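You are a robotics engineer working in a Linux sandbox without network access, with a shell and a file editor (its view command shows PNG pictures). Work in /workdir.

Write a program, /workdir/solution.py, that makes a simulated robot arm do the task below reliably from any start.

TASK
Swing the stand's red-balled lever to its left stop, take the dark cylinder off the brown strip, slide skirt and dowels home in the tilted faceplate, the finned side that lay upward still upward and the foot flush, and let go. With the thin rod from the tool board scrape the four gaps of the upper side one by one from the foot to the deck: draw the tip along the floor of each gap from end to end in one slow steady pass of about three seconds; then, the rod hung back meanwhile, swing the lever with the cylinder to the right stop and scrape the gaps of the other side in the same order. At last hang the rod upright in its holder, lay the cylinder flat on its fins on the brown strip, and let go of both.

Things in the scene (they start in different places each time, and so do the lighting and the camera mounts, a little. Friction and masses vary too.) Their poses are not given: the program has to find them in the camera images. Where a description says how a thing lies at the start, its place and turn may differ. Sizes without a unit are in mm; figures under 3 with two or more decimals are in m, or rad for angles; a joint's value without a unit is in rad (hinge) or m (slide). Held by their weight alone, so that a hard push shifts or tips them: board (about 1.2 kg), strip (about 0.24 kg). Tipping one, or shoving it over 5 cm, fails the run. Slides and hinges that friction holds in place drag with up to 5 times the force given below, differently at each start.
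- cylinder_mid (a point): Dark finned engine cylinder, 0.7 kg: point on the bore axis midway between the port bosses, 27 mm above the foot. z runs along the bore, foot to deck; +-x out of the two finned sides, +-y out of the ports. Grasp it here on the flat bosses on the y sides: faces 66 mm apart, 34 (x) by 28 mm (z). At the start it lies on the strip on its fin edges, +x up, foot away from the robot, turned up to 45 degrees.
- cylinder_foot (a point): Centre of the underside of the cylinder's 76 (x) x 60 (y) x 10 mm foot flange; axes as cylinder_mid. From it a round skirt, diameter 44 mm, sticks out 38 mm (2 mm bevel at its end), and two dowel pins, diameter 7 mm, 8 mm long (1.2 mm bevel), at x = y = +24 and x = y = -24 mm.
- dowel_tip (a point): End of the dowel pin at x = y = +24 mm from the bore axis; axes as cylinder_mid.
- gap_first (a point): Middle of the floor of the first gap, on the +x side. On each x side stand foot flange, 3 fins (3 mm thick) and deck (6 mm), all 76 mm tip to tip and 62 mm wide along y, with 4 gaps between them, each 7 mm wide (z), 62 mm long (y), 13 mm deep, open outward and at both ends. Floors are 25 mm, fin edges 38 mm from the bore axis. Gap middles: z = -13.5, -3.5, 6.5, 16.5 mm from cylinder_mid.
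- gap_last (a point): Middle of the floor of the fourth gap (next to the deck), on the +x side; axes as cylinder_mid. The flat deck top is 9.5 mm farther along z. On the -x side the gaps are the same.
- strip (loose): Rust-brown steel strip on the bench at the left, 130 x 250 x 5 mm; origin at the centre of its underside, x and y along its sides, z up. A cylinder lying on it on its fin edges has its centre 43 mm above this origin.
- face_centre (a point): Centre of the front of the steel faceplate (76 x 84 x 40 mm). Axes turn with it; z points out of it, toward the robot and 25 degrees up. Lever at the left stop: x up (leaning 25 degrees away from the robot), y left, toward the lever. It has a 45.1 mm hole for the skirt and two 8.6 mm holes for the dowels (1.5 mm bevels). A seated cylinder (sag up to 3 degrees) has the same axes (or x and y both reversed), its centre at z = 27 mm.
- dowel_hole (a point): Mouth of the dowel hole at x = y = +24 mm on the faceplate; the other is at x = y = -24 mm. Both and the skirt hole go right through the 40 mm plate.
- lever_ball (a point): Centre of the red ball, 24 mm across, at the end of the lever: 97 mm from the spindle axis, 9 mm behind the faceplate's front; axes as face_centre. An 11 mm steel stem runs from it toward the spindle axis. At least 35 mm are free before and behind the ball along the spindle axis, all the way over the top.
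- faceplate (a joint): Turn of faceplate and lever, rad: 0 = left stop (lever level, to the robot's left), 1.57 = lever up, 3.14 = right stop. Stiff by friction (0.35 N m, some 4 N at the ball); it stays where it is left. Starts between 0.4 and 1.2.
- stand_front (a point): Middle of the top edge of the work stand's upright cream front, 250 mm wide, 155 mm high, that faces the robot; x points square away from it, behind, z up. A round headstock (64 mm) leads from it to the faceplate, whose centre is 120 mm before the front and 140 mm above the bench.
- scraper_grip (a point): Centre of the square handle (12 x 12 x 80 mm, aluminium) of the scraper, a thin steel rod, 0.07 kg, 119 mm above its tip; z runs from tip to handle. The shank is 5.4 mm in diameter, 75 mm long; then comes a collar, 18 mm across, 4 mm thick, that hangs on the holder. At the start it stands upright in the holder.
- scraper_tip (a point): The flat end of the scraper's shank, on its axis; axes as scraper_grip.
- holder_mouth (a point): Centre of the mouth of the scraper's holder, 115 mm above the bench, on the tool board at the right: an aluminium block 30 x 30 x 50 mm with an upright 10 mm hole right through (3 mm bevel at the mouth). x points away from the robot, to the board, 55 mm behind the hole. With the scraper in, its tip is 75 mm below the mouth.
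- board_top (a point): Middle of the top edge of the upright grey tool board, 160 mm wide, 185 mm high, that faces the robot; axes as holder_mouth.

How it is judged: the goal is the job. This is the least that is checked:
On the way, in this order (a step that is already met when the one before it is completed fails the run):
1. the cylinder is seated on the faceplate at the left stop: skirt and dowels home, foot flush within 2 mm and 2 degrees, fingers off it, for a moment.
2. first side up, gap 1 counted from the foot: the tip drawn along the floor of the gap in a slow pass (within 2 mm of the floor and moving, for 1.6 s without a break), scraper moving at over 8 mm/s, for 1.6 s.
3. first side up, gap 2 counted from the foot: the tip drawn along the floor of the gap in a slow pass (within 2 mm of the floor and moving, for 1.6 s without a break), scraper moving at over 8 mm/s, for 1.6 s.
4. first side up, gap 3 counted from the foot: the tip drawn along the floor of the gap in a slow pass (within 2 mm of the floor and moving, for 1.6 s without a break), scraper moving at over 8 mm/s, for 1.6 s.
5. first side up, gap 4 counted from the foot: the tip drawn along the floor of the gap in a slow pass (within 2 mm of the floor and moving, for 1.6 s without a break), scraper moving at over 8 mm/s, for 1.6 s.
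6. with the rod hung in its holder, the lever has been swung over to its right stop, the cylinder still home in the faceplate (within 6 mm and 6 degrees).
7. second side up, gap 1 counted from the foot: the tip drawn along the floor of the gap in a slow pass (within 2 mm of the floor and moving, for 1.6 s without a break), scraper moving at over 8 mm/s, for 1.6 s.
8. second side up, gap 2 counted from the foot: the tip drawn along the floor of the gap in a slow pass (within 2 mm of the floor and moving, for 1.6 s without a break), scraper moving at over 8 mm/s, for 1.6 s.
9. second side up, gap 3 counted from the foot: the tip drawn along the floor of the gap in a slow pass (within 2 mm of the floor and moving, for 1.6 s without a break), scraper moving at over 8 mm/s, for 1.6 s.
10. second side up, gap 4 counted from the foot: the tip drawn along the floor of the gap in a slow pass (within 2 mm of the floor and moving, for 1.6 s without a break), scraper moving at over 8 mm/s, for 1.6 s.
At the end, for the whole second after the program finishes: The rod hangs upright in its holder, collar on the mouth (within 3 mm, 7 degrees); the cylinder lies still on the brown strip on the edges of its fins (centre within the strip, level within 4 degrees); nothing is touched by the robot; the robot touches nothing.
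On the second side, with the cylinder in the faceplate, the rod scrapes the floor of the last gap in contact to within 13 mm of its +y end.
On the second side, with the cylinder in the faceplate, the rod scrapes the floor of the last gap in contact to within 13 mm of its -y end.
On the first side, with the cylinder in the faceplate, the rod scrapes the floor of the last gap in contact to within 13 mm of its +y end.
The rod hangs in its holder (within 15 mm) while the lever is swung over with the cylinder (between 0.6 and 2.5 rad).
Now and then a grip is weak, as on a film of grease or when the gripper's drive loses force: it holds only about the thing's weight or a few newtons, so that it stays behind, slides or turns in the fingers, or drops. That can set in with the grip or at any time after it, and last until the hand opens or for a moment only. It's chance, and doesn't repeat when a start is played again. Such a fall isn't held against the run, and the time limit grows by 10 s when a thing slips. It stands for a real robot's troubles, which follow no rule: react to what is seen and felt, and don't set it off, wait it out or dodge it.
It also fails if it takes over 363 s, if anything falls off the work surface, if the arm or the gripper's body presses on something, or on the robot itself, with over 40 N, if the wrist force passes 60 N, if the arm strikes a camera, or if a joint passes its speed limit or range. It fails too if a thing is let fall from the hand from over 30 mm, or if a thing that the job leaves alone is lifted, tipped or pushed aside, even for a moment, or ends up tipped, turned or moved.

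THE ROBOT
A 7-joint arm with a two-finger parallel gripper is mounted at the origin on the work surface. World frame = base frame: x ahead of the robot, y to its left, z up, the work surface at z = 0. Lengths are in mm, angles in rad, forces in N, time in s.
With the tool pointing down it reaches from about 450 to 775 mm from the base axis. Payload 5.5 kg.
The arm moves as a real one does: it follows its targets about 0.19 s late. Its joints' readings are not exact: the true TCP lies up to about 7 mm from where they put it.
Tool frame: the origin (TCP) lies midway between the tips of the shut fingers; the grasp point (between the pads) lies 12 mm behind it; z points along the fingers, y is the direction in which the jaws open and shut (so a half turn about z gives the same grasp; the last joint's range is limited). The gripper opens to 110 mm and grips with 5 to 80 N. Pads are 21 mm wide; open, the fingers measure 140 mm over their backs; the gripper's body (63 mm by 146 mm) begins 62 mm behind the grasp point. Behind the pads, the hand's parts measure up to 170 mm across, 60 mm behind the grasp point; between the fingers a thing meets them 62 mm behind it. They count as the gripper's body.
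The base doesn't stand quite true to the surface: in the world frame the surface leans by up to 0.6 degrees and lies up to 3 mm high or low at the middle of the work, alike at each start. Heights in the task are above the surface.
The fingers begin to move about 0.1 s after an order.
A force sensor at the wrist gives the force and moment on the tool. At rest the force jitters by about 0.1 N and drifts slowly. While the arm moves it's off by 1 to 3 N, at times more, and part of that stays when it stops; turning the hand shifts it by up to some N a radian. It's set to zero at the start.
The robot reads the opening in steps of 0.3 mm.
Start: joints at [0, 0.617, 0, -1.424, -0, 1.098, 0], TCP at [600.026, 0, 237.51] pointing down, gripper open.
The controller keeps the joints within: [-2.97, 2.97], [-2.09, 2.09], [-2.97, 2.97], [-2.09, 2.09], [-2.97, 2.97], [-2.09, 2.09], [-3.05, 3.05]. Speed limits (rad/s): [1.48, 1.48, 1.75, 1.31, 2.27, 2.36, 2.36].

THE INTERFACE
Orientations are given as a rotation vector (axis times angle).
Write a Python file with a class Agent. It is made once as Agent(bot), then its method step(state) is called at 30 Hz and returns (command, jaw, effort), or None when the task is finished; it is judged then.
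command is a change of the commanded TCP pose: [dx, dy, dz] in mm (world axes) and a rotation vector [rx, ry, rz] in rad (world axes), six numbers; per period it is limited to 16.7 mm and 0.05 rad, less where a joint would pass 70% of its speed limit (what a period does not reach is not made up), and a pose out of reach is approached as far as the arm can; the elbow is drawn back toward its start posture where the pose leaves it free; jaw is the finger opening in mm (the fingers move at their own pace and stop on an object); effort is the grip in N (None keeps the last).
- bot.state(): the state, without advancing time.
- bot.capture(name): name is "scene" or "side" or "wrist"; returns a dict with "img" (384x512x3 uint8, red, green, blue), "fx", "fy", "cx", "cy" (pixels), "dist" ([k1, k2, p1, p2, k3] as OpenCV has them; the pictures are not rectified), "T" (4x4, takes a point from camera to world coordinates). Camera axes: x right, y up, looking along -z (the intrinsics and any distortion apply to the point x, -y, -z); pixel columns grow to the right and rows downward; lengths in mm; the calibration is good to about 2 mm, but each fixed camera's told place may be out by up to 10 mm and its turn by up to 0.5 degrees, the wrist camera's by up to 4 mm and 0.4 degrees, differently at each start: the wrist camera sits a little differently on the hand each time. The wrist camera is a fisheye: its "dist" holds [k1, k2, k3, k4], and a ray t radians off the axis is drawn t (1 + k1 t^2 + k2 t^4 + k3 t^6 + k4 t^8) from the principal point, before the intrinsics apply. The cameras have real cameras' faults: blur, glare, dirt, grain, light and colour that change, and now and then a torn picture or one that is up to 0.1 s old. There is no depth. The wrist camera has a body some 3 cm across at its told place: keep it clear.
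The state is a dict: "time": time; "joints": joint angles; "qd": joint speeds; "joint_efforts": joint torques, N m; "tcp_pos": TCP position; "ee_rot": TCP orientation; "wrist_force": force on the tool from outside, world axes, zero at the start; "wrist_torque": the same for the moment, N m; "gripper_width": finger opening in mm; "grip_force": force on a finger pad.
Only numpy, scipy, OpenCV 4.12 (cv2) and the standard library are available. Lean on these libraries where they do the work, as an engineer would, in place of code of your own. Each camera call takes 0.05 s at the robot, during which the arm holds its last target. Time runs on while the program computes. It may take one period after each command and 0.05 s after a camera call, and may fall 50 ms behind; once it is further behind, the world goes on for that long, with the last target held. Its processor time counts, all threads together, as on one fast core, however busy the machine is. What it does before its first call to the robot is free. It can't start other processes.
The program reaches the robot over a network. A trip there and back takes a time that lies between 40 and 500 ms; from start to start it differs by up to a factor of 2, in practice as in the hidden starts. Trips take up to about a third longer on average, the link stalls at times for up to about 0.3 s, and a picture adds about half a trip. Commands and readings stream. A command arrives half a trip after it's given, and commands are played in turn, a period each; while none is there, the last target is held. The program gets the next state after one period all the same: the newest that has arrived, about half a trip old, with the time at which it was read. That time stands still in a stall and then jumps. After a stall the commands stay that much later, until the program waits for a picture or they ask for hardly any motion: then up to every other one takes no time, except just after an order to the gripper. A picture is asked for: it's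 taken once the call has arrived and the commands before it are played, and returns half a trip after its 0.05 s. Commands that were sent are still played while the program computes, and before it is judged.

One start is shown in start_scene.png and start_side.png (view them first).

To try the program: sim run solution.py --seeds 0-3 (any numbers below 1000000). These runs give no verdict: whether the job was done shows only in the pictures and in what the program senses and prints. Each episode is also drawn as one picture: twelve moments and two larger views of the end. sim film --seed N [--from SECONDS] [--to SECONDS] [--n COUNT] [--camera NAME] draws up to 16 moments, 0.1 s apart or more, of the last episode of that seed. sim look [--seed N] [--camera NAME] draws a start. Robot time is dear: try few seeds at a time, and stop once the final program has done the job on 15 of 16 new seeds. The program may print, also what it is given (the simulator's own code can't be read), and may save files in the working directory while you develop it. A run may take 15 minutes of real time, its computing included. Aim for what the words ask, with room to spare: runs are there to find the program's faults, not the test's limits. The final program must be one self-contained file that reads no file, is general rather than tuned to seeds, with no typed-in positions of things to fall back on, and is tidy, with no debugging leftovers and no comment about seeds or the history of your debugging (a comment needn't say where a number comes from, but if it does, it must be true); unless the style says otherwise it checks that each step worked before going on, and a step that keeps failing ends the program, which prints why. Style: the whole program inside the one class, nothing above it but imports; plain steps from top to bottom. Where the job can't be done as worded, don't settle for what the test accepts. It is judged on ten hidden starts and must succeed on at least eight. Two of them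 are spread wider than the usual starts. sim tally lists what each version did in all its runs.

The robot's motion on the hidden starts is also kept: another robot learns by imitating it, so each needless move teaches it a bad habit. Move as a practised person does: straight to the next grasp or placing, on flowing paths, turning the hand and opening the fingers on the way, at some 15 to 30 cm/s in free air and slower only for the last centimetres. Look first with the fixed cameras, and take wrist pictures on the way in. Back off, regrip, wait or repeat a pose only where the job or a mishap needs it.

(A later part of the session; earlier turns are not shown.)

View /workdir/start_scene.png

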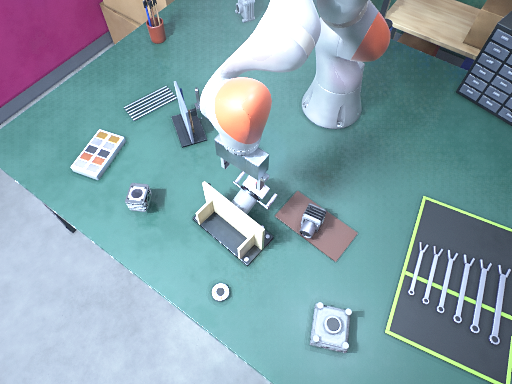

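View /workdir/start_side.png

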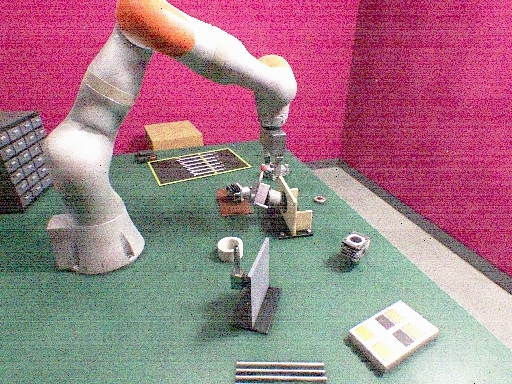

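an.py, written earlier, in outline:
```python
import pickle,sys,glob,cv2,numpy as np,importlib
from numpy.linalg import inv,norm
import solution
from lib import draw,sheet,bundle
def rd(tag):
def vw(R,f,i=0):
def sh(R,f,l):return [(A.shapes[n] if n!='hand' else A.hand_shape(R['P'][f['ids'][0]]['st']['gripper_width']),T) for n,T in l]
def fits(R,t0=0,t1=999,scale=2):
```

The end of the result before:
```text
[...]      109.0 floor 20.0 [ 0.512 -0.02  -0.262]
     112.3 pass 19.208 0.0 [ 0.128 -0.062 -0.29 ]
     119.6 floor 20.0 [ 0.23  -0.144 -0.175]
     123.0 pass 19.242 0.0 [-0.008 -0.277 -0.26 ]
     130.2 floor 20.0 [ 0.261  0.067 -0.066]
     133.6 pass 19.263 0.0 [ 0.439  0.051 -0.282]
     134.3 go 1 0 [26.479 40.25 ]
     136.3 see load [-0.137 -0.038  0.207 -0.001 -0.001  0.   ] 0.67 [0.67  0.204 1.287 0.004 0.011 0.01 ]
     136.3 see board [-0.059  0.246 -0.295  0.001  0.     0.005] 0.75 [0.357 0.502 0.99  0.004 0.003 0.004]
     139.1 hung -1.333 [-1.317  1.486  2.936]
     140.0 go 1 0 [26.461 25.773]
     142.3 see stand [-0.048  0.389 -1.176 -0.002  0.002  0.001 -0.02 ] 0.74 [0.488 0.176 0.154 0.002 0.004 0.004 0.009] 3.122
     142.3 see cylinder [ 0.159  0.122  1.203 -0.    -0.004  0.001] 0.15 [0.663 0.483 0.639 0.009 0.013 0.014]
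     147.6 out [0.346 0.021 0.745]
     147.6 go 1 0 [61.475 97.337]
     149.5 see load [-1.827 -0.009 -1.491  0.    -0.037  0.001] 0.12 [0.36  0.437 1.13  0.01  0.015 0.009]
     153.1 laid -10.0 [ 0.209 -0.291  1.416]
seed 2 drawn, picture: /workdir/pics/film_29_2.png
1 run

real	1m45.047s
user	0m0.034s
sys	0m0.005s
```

```bash
cd /workdir; python3 - <<'E'
from an import *
R=rd(1059157);sheet(fits(R,2,27),3)
trace(R,4.3,9,3);print();trace(R,13.6,18.9,2);print();trace(R,71.6,73.6,2)
E
```

View /workdir/m.png

```text
4.30 [ 158.14  370.3  -384.51] err [-0.01  0.   -0.05] F [-0.65 -0.59 -0.02] M [-0.63 -0.01  0.02] w43.2 g0
4.39 [ 158.14  370.3  -384.51] err [-0.01  0.2  -0.04] F [-0.42  1.6   0.81] M [-1.07  0.01  0.01] w23.0 g25
4.49 [ 158.64  370.3  -384.09] err [-0.52  0.16 -0.44] F [-0.4   2.13  0.1 ] M [-1.13 -0.02  0.02] w23.0 g25
4.59 [ 160.6  370.3 -382.4] err [-2.48  0.16 -2.13] F [-0.67  2.08  0.24] M [-1.13 -0.03  0.03] w23.0 g25
4.70 [ 163.92  370.3  -379.33] err [-5.74  0.2  -5.16] F [-3.66  1.67 -3.99] M [-1.07 -0.59  0.01] w23.0 g25
4.79 [ 168.4   370.3  -374.67] err [-9.8   0.22 -9.45] F [-6.71  0.31 -9.03] M [-0.75 -1.19 -0.  ] w23.0 g25
4.90 [ 173.69  370.3  -368.28] err [-13.01   0.23 -14.06] F [ -6.42  -0.4  -10.03] M [-0.67 -1.09  0.  ] w23.0 g25
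4.99 [ 178.65  370.28 -361.1 ] err [-14.99   0.23 -18.54] F [ -5.14  -1.32 -11.37] M [-0.49 -0.85  0.  ] w23.0 g25
5.09 [ 182.95  370.27 -353.52] err [-15.     0.25 -21.71] F [ -3.18  -1.39 -13.21] M [-0.38 -0.52  0.01] w23.0 g25
5.19 [ 186.48  370.25 -345.81] err [-13.59   0.23 -23.51] F [ -1.43  -2.1  -13.61] M [-0.25 -0.26  0.03] w23.0 g25
5.29 [ 188.86  370.22 -339.32] err [-11.11   0.25 -23.21] F [  0.68  -2.82 -13.69] M [-0.23  0.05  0.01] w23.0 g25
5.39 [ 190.44  370.19 -334.05] err [ -8.31   0.27 -21.11] F [  2.3   -2.85 -13.27] M [-0.29  0.26  0.02] w23.0 g25
5.49 [ 191.48  370.17 -329.79] err [ -5.8    0.27 -18.07] F [  2.03  -2.32 -12.68] M [-0.39  0.34  0.02] w23.0 g25
5.60 [ 192.18  370.15 -326.38] err [ -3.75   0.28 -14.51] F [  2.31  -1.76 -12.33] M [-0.51  0.29  0.  ] w23.0 g25
5.69 [ 192.63  370.13 -323.64] err [ -2.61   0.28 -12.27] F [  1.47  -0.54 -11.68] M [-0.58  0.24  0.01] w23.0 g25
5.79 [ 192.94  370.13 -321.45] err [-1.75  0.3  -9.99] F [  1.08  -0.27 -11.25] M [-0.68  0.15  0.01] w23.0 g25
5.89 [ 193.13  370.12 -319.7 ] err [-1.12  0.33 -8.12] F [  0.02   0.81 -11.48] M [-0.89  0.09  0.  ] w23.0 g25
5.99 [ 193.26  370.12 -318.31] err [-0.71  0.33 -6.59] F [  0.66   0.83 -10.98] M [-0.93  0.09  0.01] w23.0 g25
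6.10 [ 193.35  370.12 -317.2 ] err [-0.41  0.32 -5.19] F [  0.94   0.89 -10.83] M [-0.94  0.13  0.  ] w23.0 g25
6.19 [ 193.42  370.12 -316.31] err [-0.24  0.33 -4.38] F [  1.04   0.83 -10.99] M [-0.94  0.17  0.01] w23.0 g25
6.29 [ 193.46  370.12 -315.61] err [-0.11  0.33 -3.59] F [  1.15   1.05 -11.05] M [-0.96  0.22  0.01] w23.0 g25
6.40 [ 193.49  370.12 -315.05] err [-0.    0.33 -2.87] F [  1.11   0.92 -10.75] M [-0.96  0.26  0.01] w23.0 g25
6.49 [ 193.51  370.12 -314.6 ] err [ 0.05  0.33 -2.46] F [  1.52   0.98 -11.05] M [-0.96  0.29  0.01] w23.0 g25
6.59 [ 193.53  370.12 -314.21] err [ 0.09  0.33 -2.09] F [  1.56   0.97 -10.83] M [-0.96  0.31  0.01] w23.0 g25
6.69 [ 193.55  370.12 -313.83] err [ 0.12  0.33 -1.88] F [  1.76   1.07 -10.62] M [-0.97  0.35  0.01] w23.0 g25
6.80 [ 193.56  370.12 -313.44] err [ 0.14  0.33 -1.75] F [  2.     1.39 -10.89] M [-0.97  0.36  0.  ] w23.0 g25
6.89 [ 193.58  370.12 -313.05] err [ 0.15  0.33 -1.75] F [  1.95   1.17 -11.21] M [-0.96  0.37  0.01] w23.0 g25
7.00 [ 193.59  370.12 -312.66] err [ 0.16  0.33 -1.7 ] F [  2.13   1.24 -10.86] M [-0.97  0.39  0.  ] w23.0 g25
7.10 [ 193.6   370.12 -312.27] err [ 0.17  0.33 -1.7 ] F [  2.15   0.95 -10.87] M [-0.96  0.41  0.01] w23.0 g25
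7.19 [ 193.61  370.12 -311.89] err [ 0.18  0.33 -1.73] F [  2.19   1.21 -11.05] M [-0.97  0.41  0.01] w23.0 g25
7.29 [ 193.62  370.12 -311.5 ] err [ 0.19  0.33 -1.73] F [  2.13   0.78 -10.93] M [-0.97  0.43  0.02] w23.0 g25
7.40 [ 193.63  370.12 -311.11] err [ 0.2   0.33 -1.7 ] F [  2.34   0.87 -10.79] M [-0.97  0.44  0.01] w23.0 g25
7.50 [ 193.63  370.12 -310.72] err [ 0.21  0.33 -1.7 ] F [  2.43   0.98 -10.88] M [-0.99  0.46  0.01] w23.0 g25
7.59 [ 193.64  370.12 -310.34] err [ 0.22  0.33 -1.74] F [  2.49   0.86 -10.99] M [-0.98  0.46  0.01] w23.0 g25
7.69 [ 193.64  370.12 -309.95] err [ 0.23  0.33 -1.73] F [  2.49   0.85 -10.73] M [-0.98  0.46  0.01] w23.0 g25
7.79 [ 193.64  370.12 -309.56] err [ 0.24  0.33 -1.73] F [  2.76   0.9  -10.7 ] M [-0.97  0.49  0.01] w23.0 g25
7.90 [ 193.64  370.12 -309.17] err [ 0.25  0.33 -1.7 ] F [  2.57   0.8  -10.48] M [-0.97  0.51  0.01] w23.0 g25
8.00 [ 193.64  370.12 -308.78] err [ 0.25  0.34 -1.7 ] F [  2.67   1.13 -10.88] M [-0.98  0.51 -0.  ] w23.0 g25
8.10 [ 193.64  370.12 -308.4 ] err [ 0.26  0.34 -1.7 ] F [  2.71   1.11 -11.16] M [-0.98  0.52  0.01] w23.0 g25
8.19 [ 193.64  370.12 -308.01] err [ 0.27  0.34 -1.73] F [  2.93   1.39 -10.78] M [-0.99  0.55  0.01] w23.0 g25
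8.29 [ 193.63  370.12 -307.62] err [ 0.28  0.34 -1.74] F [  3.1    1.06 -10.67] M [-0.99  0.55  0.01] w23.0 g25
8.39 [ 193.63  370.12 -307.23] err [ 0.29  0.34 -1.73] F [  2.99   1.34 -10.67] M [-1.    0.55  0.01] w23.0 g25
8.50 [ 193.62  370.12 -307.05] err [ 0.29  0.36 -1.72] F [  2.26  -1.08 -20.66] M [-0.51  0.43  0.02] w23.0 g25
8.59 [ 193.64  370.12 -308.  ] err [ 0.27  0.38 -0.66] F [  1.69  -2.86 -27.52] M [-0.15  0.34  0.01] w23.0 g25
8.69 [ 193.65  370.12 -308.3 ] err [ 0.26  0.39 -0.24] F [  1.15  -4.69 -33.14] M [0.16 0.29 0.01] w23.0 g25
8.79 [ 193.65  370.12 -308.3 ] err [ 0.25  0.35 -0.32] F [  1.43  -3.85 -27.26] M [-0.02  0.3   0.02] w23.0 g25
8.89 [ 193.65  370.12 -308.3 ] err [ 0.25  0.33 -0.44] F [  2.08  -1.24 -17.22] M [-0.54  0.41  0.01] w23.0 g25
8.99 [ 193.62  370.13 -311.63] err [0.04 0.01 3.4 ] F [-0.45 -0.89  0.35] M [-0.62  0.    0.01] w43.5 g0

13.76 [-327.23  367.56  -31.16] err [ 0.06  0.05 -0.01] F [ 1.15 -0.12 -0.95] M [-0.26  0.26 -0.01] w65.8 g70
13.82 [-327.23  367.56  -31.33] err [0.06 0.05 0.16] F [ 1.19 -0.3  -0.95] M [-0.26  0.24 -0.03] w65.8 g70
13.89 [-327.23  367.56  -32.86] err [0.06 0.05 1.69] F [ 1.22 -0.21 -0.87] M [-0.26  0.25 -0.02] w65.8 g70
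13.96 [-327.23  367.57  -37.11] err [ 0.01 -0.    5.94] F [ 0.57 -0.29 -0.84] M [-0.15  0.13 -0.01] w65.8 g70
14.03 [-327.12  367.46  -45.35] err [-0.1   0.1  14.12] F [0.02 0.1  2.44] M [-0.21  0.03  0.01] w65.8 g70
14.10 [-326.25  366.27  -57.1 ] err [-0.82  1.1  25.01] F [-0.32 -0.38  9.42] M [-0.01  0.13 -0.01] w65.8 g70
14.16 [-324.27  362.67  -70.62] err [-2.64  4.52 35.65] F [-0.62 -0.15  9.57] M [-0.02  0.13  0.  ] w65.8 g70
14.22 [-320.85  355.32  -84.21] err [-5.76 11.63 42.39] F [ 0.14 -0.2  11.06] M [-0.02  0.1  -0.  ] w65.8 g70
14.30 [-316.69  343.9   -96.96] err [-9.01 22.47 42.55] F [-1.04  1.2  10.8 ] M [-0.07  0.09 -0.03] w65.8 g70
14.37 [-312.65  329.55 -109.24] err [-11.07  35.34  38.99] F [-1.74  1.06  9.76] M [-0.16  0.06 -0.01] w65.8 g70
14.43 [-309.19  313.61 -121.46] err [-11.08  47.92  33.51] F [-1.03  1.22  8.62] M [-0.22  0.04 -0.03] w65.8 g70
14.49 [-306.48  297.33 -133.94] err [-9.39 58.88 29.8 ] F [-1.15  2.26  7.62] M [-0.25  0.06 -0.03] w65.8 g70
14.56 [-304.09  281.07 -146.52] err [-6.32 66.08 26.43] F [0.22 2.75 8.32] M [-0.22  0.05 -0.03] w65.8 g70
14.63 [-301.82  264.87 -159.17] err [-2.74 68.7  24.  ] F [0.62 2.   7.33] M [-0.15  0.03 -0.02] w65.8 g70
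14.69 [-299.6   248.74 -171.89] err [-0.11 72.43 24.24] F [-1.04  0.91  7.15] M [-0.09 -0.01 -0.02] w65.8 g70
14.76 [-297.36  232.69 -184.67] err [ 2.31 73.31 24.37] F [-0.56  0.55  7.92] M [-0.05 -0.1  -0.02] w65.8 g70
14.82 [-295.1   216.74 -197.53] err [ 4.31 73.56 24.82] F [-1.13  0.33  8.75] M [-0.03 -0.19 -0.01] w65.8 g70
14.90 [-292.79  200.89 -210.46] err [ 5.98 71.53 24.81] F [-1.77 -0.2   8.2 ] M [-0.01 -0.27 -0.01] w65.8 g70
14.96 [-290.48  185.17 -223.49] err [ 7.64 73.56 26.3 ] F [-0.73 -1.79  8.37] M [ 0.01 -0.38  0.01] w65.8 g70
15.03 [-288.19  169.6  -236.61] err [ 9.27 73.9  27.36] F [-1.35 -1.07  8.38] M [-0.03 -0.42 -0.  ] w65.8 g70
15.09 [-286.02  154.25 -249.86] err [10.97 73.81 28.51] F [-0.81  0.73  8.52] M [-0.03 -0.5  -0.  ] w65.8 g70
15.17 [-284.21  139.24 -263.23] err [12.67 71.35 29.  ] F [-2.12  0.65  8.96] M [-0.01 -0.59 -0.  ] w65.8 g70
15.22 [-283.18  125.2  -276.39] err [15.31 71.77 30.9 ] F [-3.29  0.54  7.89] M [-0.   -0.66 -0.  ] w65.8 g70
15.29 [-283.06  113.24 -288.3 ] err [17.8  68.33 31.51] F [-2.16 -0.28  7.71] M [ 0.02 -0.74  0.01] w65.8 g70
15.36 [-283.78  104.39 -297.8 ] err [19.71 62.   30.81] F [-1.77  1.02  7.65] M [ 0.03 -0.78  0.  ] w65.8 g70
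15.43 [-284.84   99.19 -303.84] err [19.49 50.61 27.15] F [-2.78 -0.67  7.56] M [ 0.07 -0.89  0.01] w65.8 g70
15.49 [-285.65   96.87 -306.77] err [17.98 40.72 23.18] F [-2.43 -1.21  7.43] M [ 0.1  -0.95  0.01] w65.8 g70
15.56 [-286.08   96.23 -307.7 ] err [14.37 28.83 17.36] F [-3.32 -1.7   7.57] M [ 0.18 -1.07  0.02] w65.8 g70
15.63 [-286.14   96.19 -307.78] err [ 9.53 17.4  11.04] F [-4.29 -2.14  6.99] M [ 0.23 -1.18  0.03] w65.8 g70
15.70 [-286.14   96.19 -307.78] err [ 5.84 10.1   6.72] F [-4.61 -1.74  6.24] M [ 0.2  -1.24  0.03] w65.8 g70
15.77 [-286.14   96.19 -307.78] err [3.21 5.4  3.8 ] F [-4.45 -0.69  6.49] M [ 0.18 -1.25  0.01] w65.8 g70
15.82 [-286.21   96.19 -307.75] err [1.82 3.   2.22] F [-4.23 -0.82  7.15] M [ 0.13 -1.26  0.01] w65.8 g70
16.10 [-286.85   96.22 -307.55] err [0.57 0.11 0.24] F [-3.51  0.02  8.01] M [ 0.02 -1.2   0.02] w65.8 g70
16.18 [-288.65   96.28 -306.97] err [ 1.84 -0.07  0.03] F [-3.46  0.01  8.04] M [ 0.02 -1.21  0.01] w65.8 g70
16.24 [-291.58   96.39 -306.  ] err [ 3.97 -0.25 -0.25] F [-3.59 -0.07  7.93] M [ 0.01 -1.18 -0.  ] w65.8 g70
16.31 [-295.04   96.51 -304.85] err [ 6.39 -0.43 -0.56] F [-3.26  0.03  7.74] M [ 0.02 -1.18  0.01] w65.8 g70
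16.37 [-298.09   96.63 -303.82] err [ 8.21 -0.56 -0.81] F [-3.2  -0.17  7.8 ] M [ 0.02 -1.15  0.01] w65.8 g70
16.43 [-300.08   96.71 -303.14] err [ 8.72 -0.6  -0.89] F [-3.24 -0.13  8.08] M [ 0.02 -1.15 -0.  ] w65.8 g70
16.51 [-300.89   96.74 -302.86] err [ 7.48 -0.53 -0.74] F [-3.47 -0.45  7.7 ] M [ 0.02 -1.16  0.02] w65.8 g70
16.57 [-301.03   96.74 -302.81] err [ 5.57 -0.4  -0.51] F [-3.72 -0.44  8.02] M [ 0.   -1.18  0.01] w65.8 g70
16.63 [-301.36   96.74 -302.81] err [ 4.17 -0.28 -0.3 ] F [-3.36  0.19  8.32] M [ 0.   -1.19  0.02] w65.8 g70
16.71 [-301.7    96.75 -302.8 ] err [ 2.74 -0.17 -0.08] F [-3.77 -0.3   8.43] M [ 0.01 -1.2   0.01] w65.8 g70
16.77 [-302.03   96.75 -302.8 ] err [ 2.18 -0.1   0.03] F [-3.67 -0.38  8.21] M [ 0.01 -1.18  0.01] w65.8 g70
16.83 [-302.36   96.75 -302.79] err [ 1.85 -0.06  0.11] F [-3.75 -0.22  8.04] M [ 0.01 -1.17  0.01] w65.8 g70
16.90 [-302.7    96.75 -302.79] err [ 1.7  -0.05  0.14] F [-3.28 -0.41  7.72] M [ 0.01 -1.16  0.02] w65.8 g70
16.98 [-303.03   96.75 -302.79] err [ 1.57 -0.03  0.16] F [-3.7  -0.35  8.12] M [-0.   -1.18  0.02] w65.8 g70
17.04 [-303.36   96.75 -302.78] err [ 1.53 -0.03  0.17] F [-3.67 -0.24  8.14] M [ 0.01 -1.16  0.01] w65.8 g70
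17.10 [-303.7    96.75 -302.78] err [ 1.56 -0.03  0.17] F [-3.69  0.11  8.25] M [ 0.02 -1.17  0.01] w65.8 g70
17.18 [-304.03   96.75 -302.77] err [ 1.51 -0.03  0.17] F [-3.4  -0.41  8.36] M [-0.   -1.16  0.01] w65.8 g70
17.24 [-304.36   96.75 -302.77] err [ 1.5  -0.03  0.17] F [-3.5  -0.07  8.22] M [ 0.01 -1.16  0.02] w65.8 g70
17.31 [-304.7    96.75 -302.76] err [ 1.5  -0.03  0.17] F [-3.62 -0.11  8.16] M [ 0.02 -1.15  0.  ] w65.8 g70
17.38 [-305.03   96.75 -302.76] err [ 1.5  -0.03  0.17] F [-3.42  0.17  8.18] M [ 0.01 -1.16  0.01] w65.8 g70
17.43 [-305.36   96.76 -302.75] err [ 1.54 -0.03  0.17] F [-3.52 -0.23  8.3 ] M [ 0.01 -1.15  0.01] w65.8 g70
17.51 [-305.7    96.76 -302.74] err [ 1.5  -0.03  0.17] F [-3.77 -0.2   8.36] M [ 0.02 -1.15  0.01] w65.8 g70
17.57 [-306.03   96.76 -302.74] err [ 1.57 -0.03  0.18] F [-2.01  0.14  8.29] M [-0.03 -0.84 -0.01] w65.8 g70
17.63 [-306.36   96.76 -302.74] err [ 1.77 -0.03  0.23] F [ 1.91 -0.12  7.65] M [-0.03 -0.27  0.01] w65.8 g70
17.70 [-306.7    96.76 -302.73] err [ 1.97 -0.04  0.28] F [ 5.16 -0.05  7.3 ] M [-0.04  0.27  0.01] w65.8 g70
17.77 [-306.86   96.76 -302.73] err [ 2.   -0.04  0.32] F [8.41 0.04 6.79] M [-0.05  0.78  0.01] w65.8 g70
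17.83 [-306.86   96.76 -302.73] err [ 1.86 -0.04  0.37] F [11.47  0.31  6.42] M [-0.01  1.25  0.06] w65.8 g70
17.90 [-306.86   96.76 -302.73] err [ 1.01 -0.02  0.35] F [-2.79  0.52 14.46] M [-0.15 -0.64 -0.04] w65.8 g70
17.98 [-306.86   96.76 -302.73] err [ 0.64 -0.01  0.42] F [-2.19  0.59 13.8 ] M [-0.15 -0.61 -0.03] w65.8 g70
18.04 [-306.86   96.76 -302.73] err [ 0.45 -0.02  0.44] F [-2.24  0.46 14.01] M [-0.15 -0.6  -0.04] w65.8 g70
18.11 [-306.86   96.76 -302.73] err [ 0.35 -0.01  0.44] F [-2.36  0.83 13.98] M [-0.15 -0.59 -0.04] w65.8 g70
18.17 [-306.86   96.76 -302.73] err [ 0.3  -0.01  0.44] F [-2.36  0.72 13.9 ] M [-0.15 -0.57 -0.04] w65.8 g70
18.24 [-306.86   96.76 -302.73] err [ 0.27 -0.01  0.44] F [-2.34  0.96 13.85] M [-0.16 -0.58 -0.04] w65.8 g70
18.30 [-306.86   96.76 -302.73] err [ 0.17 -0.01  0.29] F [-0.14  0.04 -0.1 ] M [ 0.01 -0.62 -0.01] w70.6 g0
18.37 [-306.86   96.76 -304.06] err [ 0.02 -0.01  1.38] F [-0.11 -0.15 -0.09] M [ 0.01 -0.6   0.01] w84.6 g0
18.43 [-306.86   96.76 -309.4 ] err [ 0.   -0.    6.67] F [-0.02 -0.07  0.08] M [ 0.02 -0.6   0.  ] w88.7 g0
18.50 [-306.86   96.76 -320.73] err [ 0.   -0.01 18.  ] F [0.06 0.15 0.38] M [ 0.02 -0.59  0.01] w89.8 g0
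18.57 [-306.86   96.76 -335.8 ] err [ 0.02 -0.01 32.83] F [-0.13  0.2   1.03] M [ 0.02 -0.6   0.01] w89.8 g0
18.64 [-306.86   96.76 -349.8 ] err [ 0.08 -0.02 45.05] F [-0.11  0.25  1.67] M [ 0.01 -0.59  0.02] w90.1 g0
18.71 [-306.86   96.76 -358.73] err [ 0.1  -0.02 49.25] F [0.04 0.14 2.17] M [ 0.01 -0.61  0.01] w90.1 g0
18.77 [-306.86   96.76 -362.2 ] err [ 0.01 -0.04 45.37] F [-0.73  0.4   1.47] M [ 0.02 -0.59  0.01] w90.1 g0
18.84 [-306.86   96.76 -362.73] err [-0.2   0.02 33.23] F [-1.38  0.34  0.55] M [ 0.   -0.59  0.01] w90.1 g0
18.90 [-306.86   96.76 -362.73] err [-0.35  0.04 23.17] F [-0.87 -0.13 -0.55] M [ 0.02 -0.61  0.01] w90.1 g0

71.62 [  33.36  600.76 -141.48] err [-0.04 -0.05 -6.62] F [-0.23 -0.65  1.5 ] M [-0.02  0.02  0.01] w11.8 g60
71.69 [  33.36  600.76 -141.21] err [-0.04 -0.08 -3.83] F [-0.31 -1.1   0.95] M [-0.    0.01 -0.  ] w11.8 g60
71.75 [  33.36  600.76 -140.95] err [-0.03 -0.08 -2.68] F [-0.3  -0.97  0.63] M [-0.02  0.03  0.01] w11.8 g60
71.82 [  33.36  600.76 -140.68] err [-0.02 -0.06 -1.97] F [-0.37 -0.93  0.68] M [-0.01  0.01  0.01] w11.8 g60
71.88 [  33.36  600.76 -140.41] err [-0.02 -0.05 -1.62] F [-0.54 -1.2   0.75] M [-0.01  0.01  0.01] w11.8 g60
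71.95 [  33.36  600.76 -140.15] err [-0.02 -0.04 -1.44] F [-0.43 -1.04  0.49] M [-0.02  0.01  0.01] w11.8 g60
72.02 [  33.36  600.76 -139.88] err [-0.02 -0.03 -1.36] F [-0.4  -0.94  0.49] M [-0.01  0.01  0.01] w11.8 g60
72.08 [  33.37  600.76 -139.61] err [-0.01 -0.03 -1.32] F [-0.67 -0.87  0.53] M [-0.01  0.01  0.  ] w11.8 g60
72.15 [  33.37  600.76 -139.35] err [-0.02 -0.02 -1.3 ] F [-0.39 -0.95  0.11] M [-0.01  0.02  0.01] w11.8 g60
72.22 [  33.37  600.76 -139.08] err [-0.02 -0.03 -1.28] F [-0.6  -0.81  0.35] M [-0.01  0.01  0.01] w11.8 g60
72.28 [  33.37  600.76 -138.81] err [-0.02 -0.03 -1.28] F [-0.45 -0.85 -0.  ] M [-0.01  0.02  0.01] w11.8 g60
72.35 [  33.37  600.76 -138.55] err [-0.02 -0.03 -1.28] F [-0.54 -0.77  0.09] M [-0.02  0.01 -0.  ] w11.8 g60
72.42 [  33.37  600.76 -138.28] err [-0.02 -0.03 -1.25] F [-0.23 -0.86  0.13] M [-0.02  0.02  0.02] w11.8 g60
72.48 [  33.37  600.76 -138.01] err [-0.02 -0.03 -1.28] F [-0.25 -1.2   0.2 ] M [-0.02  0.02  0.01] w11.8 g60
72.56 [  33.37  600.76 -137.75] err [-0.02 -0.03 -1.25] F [-0.09 -1.1   0.59] M [-0.02  0.01  0.  ] w11.8 g60
72.62 [  33.38  600.76 -137.48] err [-0.01 -0.03 -1.24] F [-0.26 -1.07  0.53] M [-0.02  0.   -0.  ] w11.8 g60
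72.69 [  33.38  600.76 -137.21] err [-0.02 -0.03 -1.24] F [-0.26 -0.94  0.47] M [-0.01  0.01  0.  ] w11.8 g60
72.75 [  33.38  600.76 -136.95] err [-0.01 -0.03 -1.28] F [-0.44 -1.08  0.36] M [-0.    0.    0.01] w11.8 g60
72.83 [  33.38  600.76 -136.68] err [-0.02 -0.03 -1.25] F [-0.58 -1.14  0.5 ] M [-0.01  0.01  0.01] w11.8 g60
72.89 [  33.38  600.76 -136.41] err [-0.02 -0.03 -1.25] F [-0.34 -1.13  0.59] M [-0.01  0.02  0.  ] w11.8 g60
72.95 [  33.38  600.76 -136.15] err [-0.01 -0.03 -1.28] F [-0.49 -1.01  0.58] M [-0.01  0.02  0.01] w11.8 g60
73.02 [  33.38  600.76 -136.15] err [-0.03 -0.   -1.08] F [-0.7  -2.23 -6.63] M [ 0.26 -0.03  0.01] w11.8 g60
73.08 [  33.38  600.76 -136.15] err [-0.02  0.09 -1.02] F [ -0.74  -3.21 -12.41] M [ 0.52 -0.05  0.02] w11.8 g60
73.15 [  33.38  600.76 -136.15] err [-0.03  0.17 -0.95] F [ -1.08  -4.57 -18.61] M [ 0.78 -0.07  0.  ] w11.8 g60
73.22 [  33.38  600.76 -136.15] err [-0.02  0.22 -0.69] F [-0.36 -1.24  0.37] M [-0.03  0.01  0.  ] w16.4 g0
73.29 [  33.38  600.76 -137.48] err [-0.    0.02  1.13] F [-0.62 -0.97  0.01] M [-0.01  0.    0.  ] w35.5 g0
73.35 [  33.35  600.76 -142.81] err [ 0.02 -0.01  6.58] F [-0.3  -1.18 -0.21] M [-0.01  0.02  0.01] w42.1 g0
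73.42 [  33.3   600.77 -154.14] err [ 0.08 -0.02 17.96] F [-0.3  -1.17 -0.1 ] M [-0.03 -0.    0.02] w44.2 g0
73.48 [  33.23  600.78 -169.48] err [ 0.14 -0.07 33.15] F [-0.6  -0.96 -0.03] M [-0.02  0.02  0.01] w44.9 g0
73.55 [  33.15  600.79 -185.81] err [ 0.22 -0.13 48.31] F [-0.38 -0.68  1.01] M [-0.01  0.02  0.02] w44.9 g0
```

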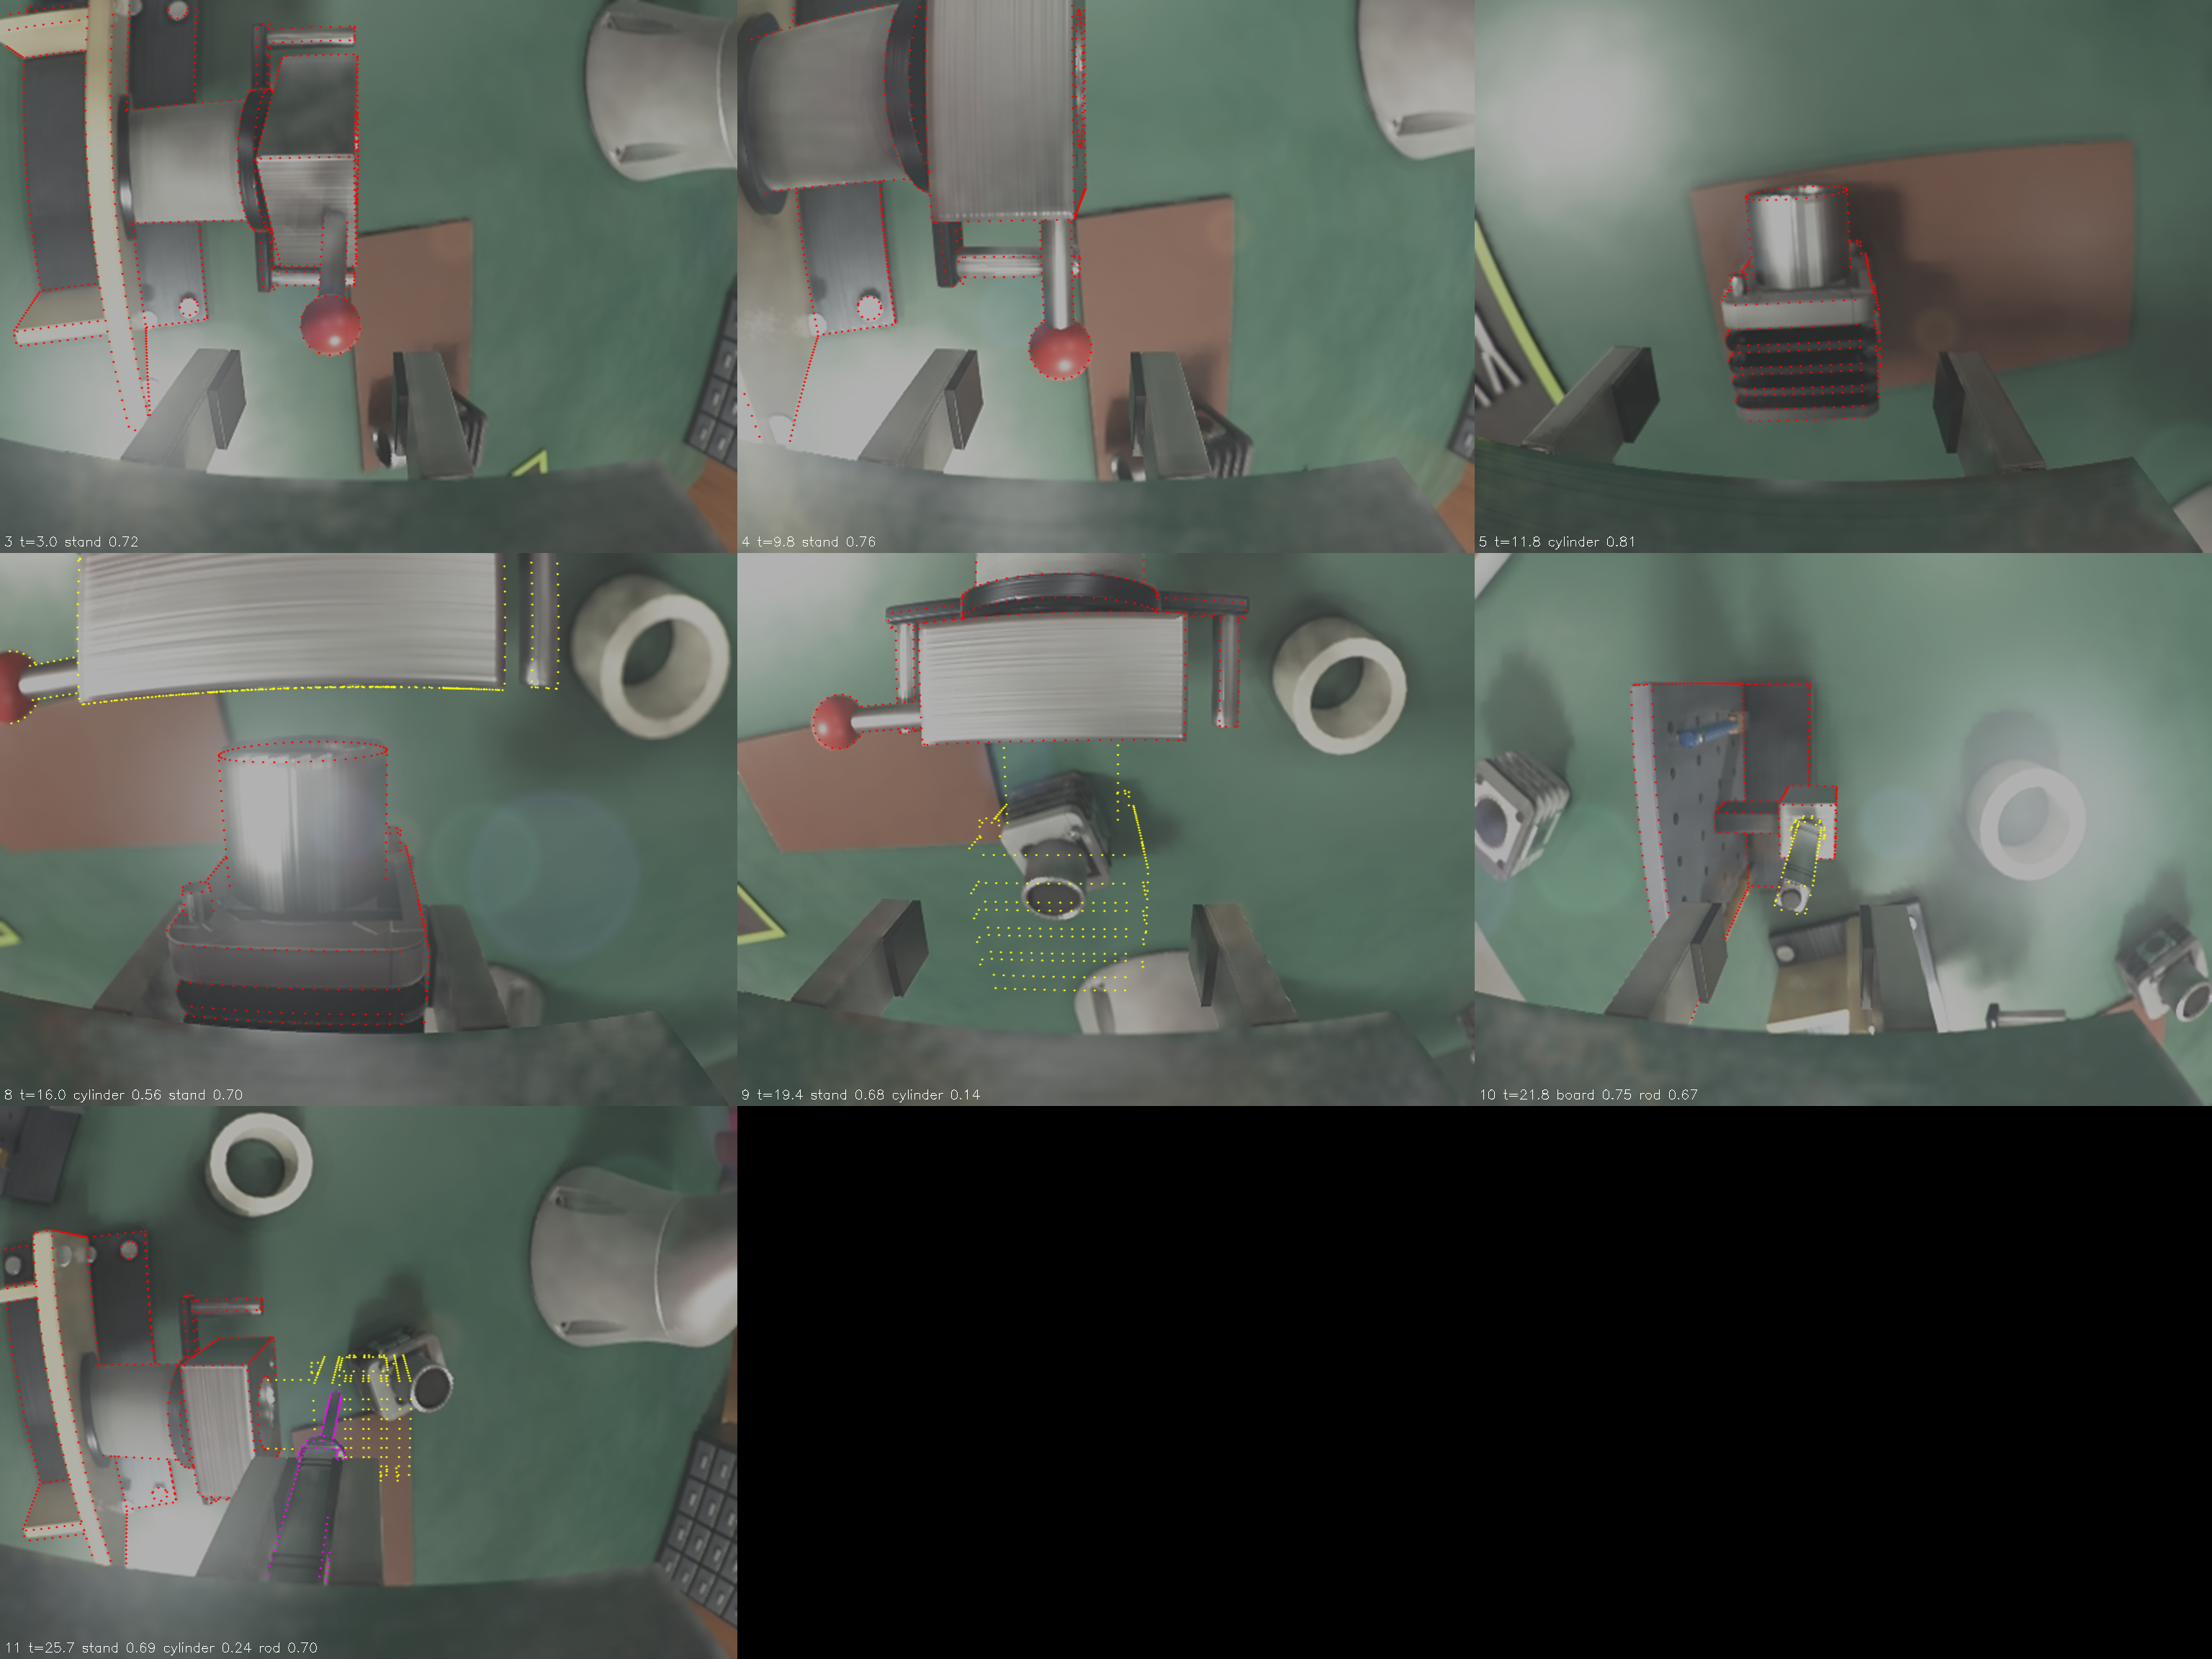

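```bash
cd /workdir; python3 - <<'E'
from an import *
R=rd(1059157)
for t0,t1 in((4.4,8.9),(77.5,85.5),(17.3,17.85)):
    L=[x for x in R['L'] if t0<=x[0]['time']<=t1];M=L[0][1][:3,:3]
    F=np.array([x[0]['wrist_force']@M for x in L]);T=np.array([x[0]['wrist_torque']@M for x in L])*1000
    F-=F.mean(0);T-=T.mean(0)
    Aa=np.vstack([-np.array([[0,-f[2],f[1]],[f[2],0,-f[0]],[-f[1],f[0],0]]) for f in F]);print(np.linalg.lstsq(Aa,T.ravel(),rcond=None)[0], (Aa@np.linalg.lstsq(Aa,T.ravel(),rcond=None)[0]-T.ravel()).std())
trace(R,77.5,85.6,5)
t=np.array([x[0]['time'] for x in R['L']]);d=np.diff(t);print([(round(a,1),round(b,2)) for a,b in zip(t,d) if b>.08])
E
```

```text
[ -0.06  -3.85 176.19] 37.859797053531715
[  4.85  -0.58 189.55] 49.09556962132435
[-12.06  -1.41 161.58] 21.578805024806112
77.52 [ 192.97  373.02 -308.6 ] err [ 0.   -0.02  0.61] F [-0.63 -1.25 -0.66] M [-0.57 -0.02  0.01] w23.0 g25
77.68 [ 192.73  373.02 -313.98] err [ 0.24 -0.02  5.98] F [-0.25 -0.78  0.86] M [-0.63 -0.    0.01] w23.0 g25
77.85 [ 191.37  373.03 -324.67] err [ 1.57 -0.05 15.35] F [ 1.23  2.74 12.08] M [-1.26  0.3   0.02] w23.0 g25
78.02 [ 187.72  373.05 -338.62] err [ 4.85 -0.03 23.22] F [ 2.21  3.9  12.81] M [-1.38  0.58  0.02] w23.0 g25
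78.19 [ 181.99  373.09 -351.98] err [ 8.84  0.   24.96] F [ 5.6   4.02 11.98] M [-1.4   1.16  0.04] w23.0 g25
78.35 [ 174.34  373.12 -364.33] err [12.95  0.03 24.67] F [ 7.82  2.41 11.11] M [-1.36  1.55  0.03] w23.0 g25
78.53 [ 164.93  373.15 -375.4 ] err [16.26  0.06 21.95] F [9.79 3.36 9.51] M [-1.31  1.94  0.03] w23.0 g25
78.68 [ 153.98  373.19 -384.95] err [20.16  0.06 20.26] F [11.24  2.93  7.19] M [-1.28  2.21  0.04] w23.0 g25
78.86 [ 141.74  373.22 -392.76] err [22.69  0.07 16.69] F [13.78  1.87  3.87] M [-1.14  2.62  0.02] w23.0 g25
79.02 [ 128.49  373.24 -398.68] err [25.62  0.07 13.59] F [15.38  0.42 -0.38] M [-0.94  2.96  0.04] w23.0 g25
79.18 [ 114.51  373.25 -402.57] err [27.44  0.08  9.64] F [15.28  0.04 -3.52] M [-0.7   3.17  0.03] w23.0 g25
79.36 [ 100.13  373.25 -404.36] err [27.93  0.08  5.23] F [15.87 -1.69 -8.54] M [-0.39  3.2   0.03] w23.0 g25
79.52 [  85.64  373.23 -404.03] err [29.11  0.09  1.2 ] F [ 15.63  -3.53 -12.93] M [-0.08  3.06  0.03] w23.0 g25
79.68 [  71.38  373.18 -401.57] err [28.92  0.11 -3.1 ] F [ 13.6   -4.44 -16.9 ] M [0.2  2.68 0.02] w23.0 g25
79.85 [  57.64  373.12 -397.04] err [28.06  0.16 -7.3 ] F [ 10.03  -5.6  -19.58] M [0.32 2.12 0.02] w23.0 g25
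80.03 [  44.73  373.05 -390.5 ] err [ 25.86   0.14 -11.12] F [  6.85  -6.77 -21.49] M [ 0.62  1.49 -0.01] w23.0 g25
80.18 [  32.95  372.96 -382.12] err [ 24.47   0.16 -15.11] F [  2.88  -7.92 -22.72] M [ 0.76  0.86 -0.01] w23.0 g25
80.35 [  22.53  372.86 -372.09] err [ 21.84   0.17 -18.54] F [ -1.23  -7.86 -23.73] M [ 0.86  0.15 -0.01] w23.0 g25
80.52 [  13.74  372.76 -360.61] err [ 18.72   0.18 -21.55] F [ -4.36  -7.86 -22.9 ] M [ 0.89 -0.52 -0.02] w23.0 g25
80.68 [   6.76  372.66 -347.95] err [ 15.19   0.19 -24.09] F [ -7.56  -8.57 -22.21] M [ 0.89 -1.14 -0.02] w23.0 g25
80.86 [   2.53  372.54 -337.15] err [ 10.14   0.2  -22.72] F [-10.62  -8.49 -21.9 ] M [ 0.84 -1.78 -0.04] w23.0 g25
81.02 [   0.32  372.45 -329.54] err [  5.89   0.2  -18.66] F [-12.56  -7.75 -18.21] M [ 0.66 -2.18 -0.02] w23.0 g25
81.19 [  -0.89  372.37 -324.26] err [  2.75   0.18 -13.11] F [-12.62  -5.94 -15.95] M [ 0.35 -2.15 -0.01] w23.0 g25
81.36 [  -1.58  372.31 -320.62] err [ 1.23  0.17 -9.27] F [-11.39  -4.92 -14.22] M [ 0.12 -2.   -0.01] w23.0 g25
81.52 [  -2.    372.27 -318.12] err [ 0.5   0.21 -6.76] F [-10.33  -2.86 -13.26] M [-0.16 -1.89 -0.  ] w23.0 g25
81.69 [  -2.27  372.26 -316.41] err [ 0.08  0.19 -4.63] F [ -9.88  -2.23 -12.48] M [-0.3  -1.72  0.01] w23.0 g25
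81.85 [  -2.48  372.24 -315.24] err [-0.09  0.19 -3.41] F [ -9.4   -1.86 -12.01] M [-0.35 -1.57  0.  ] w23.0 g25
82.03 [  -2.63  372.23 -314.44] err [-0.17  0.19 -2.39] F [ -8.64  -1.79 -11.44] M [-0.38 -1.41  0.02] w23.0 g25
82.18 [  -2.76  372.22 -313.8 ] err [-0.19  0.19 -1.91] F [ -7.7   -1.74 -11.41] M [-0.42 -1.23  0.02] w23.0 g25
82.35 [  -2.86  372.21 -313.16] err [-0.19  0.19 -1.72] F [ -6.8   -1.56 -11.34] M [-0.45 -1.08  0.02] w23.0 g25
82.52 [  -2.94  372.21 -312.52] err [-0.18  0.19 -1.68] F [ -6.15  -1.57 -11.14] M [-0.45 -0.93  0.03] w23.0 g25
82.68 [  -3.01  372.2  -311.88] err [-0.18  0.2  -1.68] F [ -5.46  -1.32 -11.28] M [-0.48 -0.83  0.04] w23.0 g25
82.85 [  -3.06  372.2  -311.23] err [-0.19  0.19 -1.68] F [ -4.98  -1.36 -11.01] M [-0.48 -0.77  0.03] w23.0 g25
83.02 [  -3.1   372.2  -310.59] err [-0.2   0.19 -1.68] F [ -4.94  -1.4  -11.14] M [-0.5  -0.74  0.04] w23.0 g25
83.19 [  -3.14  372.19 -309.94] err [-0.21  0.19 -1.64] F [ -4.78  -1.46 -10.98] M [-0.49 -0.73  0.04] w23.0 g25
83.35 [  -3.17  372.19 -309.3 ] err [-0.22  0.19 -1.67] F [ -4.55  -1.37 -10.65] M [-0.49 -0.73  0.04] w23.0 g25
83.53 [  -3.19  372.19 -308.65] err [-0.24  0.19 -1.64] F [ -4.51  -1.48 -10.86] M [-0.48 -0.74  0.03] w23.0 g25
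83.69 [  -3.2   372.18 -308.01] err [-0.25  0.19 -1.64] F [ -4.46  -1.35 -10.74] M [-0.48 -0.75  0.02] w23.0 g25
83.86 [  -3.21  372.18 -307.36] err [-0.27  0.19 -1.64] F [ -4.88  -1.43 -10.62] M [-0.49 -0.78  0.02] w23.0 g25
84.02 [  -3.23  372.18 -306.72] err [-0.28  0.19 -1.67] F [ -5.16  -1.38 -10.81] M [-0.49 -0.78  0.03] w23.0 g25
84.19 [  -3.23  372.17 -306.07] err [-0.29  0.19 -1.64] F [ -5.11  -1.6  -10.84] M [-0.49 -0.8   0.03] w23.0 g25
84.35 [  -3.24  372.17 -305.42] err [-0.3   0.19 -1.67] F [ -5.16  -1.46 -10.99] M [-0.49 -0.81  0.03] w23.0 g25
84.52 [  -3.24  372.17 -304.78] err [-0.31  0.19 -1.67] F [ -5.3   -1.33 -10.72] M [-0.49 -0.82  0.03] w23.0 g25
84.69 [  -3.23  372.16 -304.13] err [-0.32  0.19 -1.63] F [ -5.41  -1.28 -10.6 ] M [-0.48 -0.84  0.02] w23.0 g25
84.86 [  -3.22  372.16 -303.49] err [-0.33  0.19 -1.63] F [ -5.3   -1.16 -10.3 ] M [-0.49 -0.83  0.02] w23.0 g25
85.02 [  -3.21  372.16 -302.84] err [-0.34  0.19 -1.67] F [ -5.28  -1.72 -13.59] M [-0.39 -0.79  0.02] w23.0 g25
85.18 [  -3.25  372.15 -303.24] err [-0.29  0.23 -1.04] F [ -4.89  -5.6  -26.95] M [ 0.37 -0.76 -0.  ] w23.0 g25
85.36 [  -3.29  372.15 -303.9 ] err [-0.23  0.25 -0.19] F [ -4.96  -8.25 -36.46] M [ 0.9  -0.73 -0.02] w23.0 g25
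85.53 [  -3.29  372.15 -303.9 ] err [-0.25  0.19 -0.38] F [ -4.64  -4.29 -19.24] M [ 0.1  -0.69 -0.01] w23.0 g25
[(np.float64(0.0), np.float64(0.85)), (np.float64(2.8), np.float64(0.24)), (np.float64(4.1), np.float64(0.18)), (np.float64(9.6), np.float64(0.23)), (np.float64(11.6), np.float64(0.29)), (np.float64(13.2), np.float64(0.61)), (np.float64(15.8), np.float64(0.25)), (np.float64(19.0), np.float64(0.49)), (np.float64(21.6), np.float64(0.29)), (np.float64(25.4), np.float64(0.28)), (np.float64(32.5), np.float64(0.11)), (np.float64(34.5), np.float64(0.12)), (np.float64(69.7), np.float64(0.08)), (np.float64(69.9), np.float64(0.27)), (np.float64(75.9), np.float64(0.23)), (np.float64(86.2), np.float64(0.24)), (np.float64(87.8), np.float64(0.24)), (np.float64(91.6), np.float64(0.31)), (np.float64(128.1), np.float64(0.22)), (np.float64(136.0), np.float64(0.33)), (np.float64(142.1), np.float64(0.22)), (np.float64(149.3), np.float64(0.24))]
```

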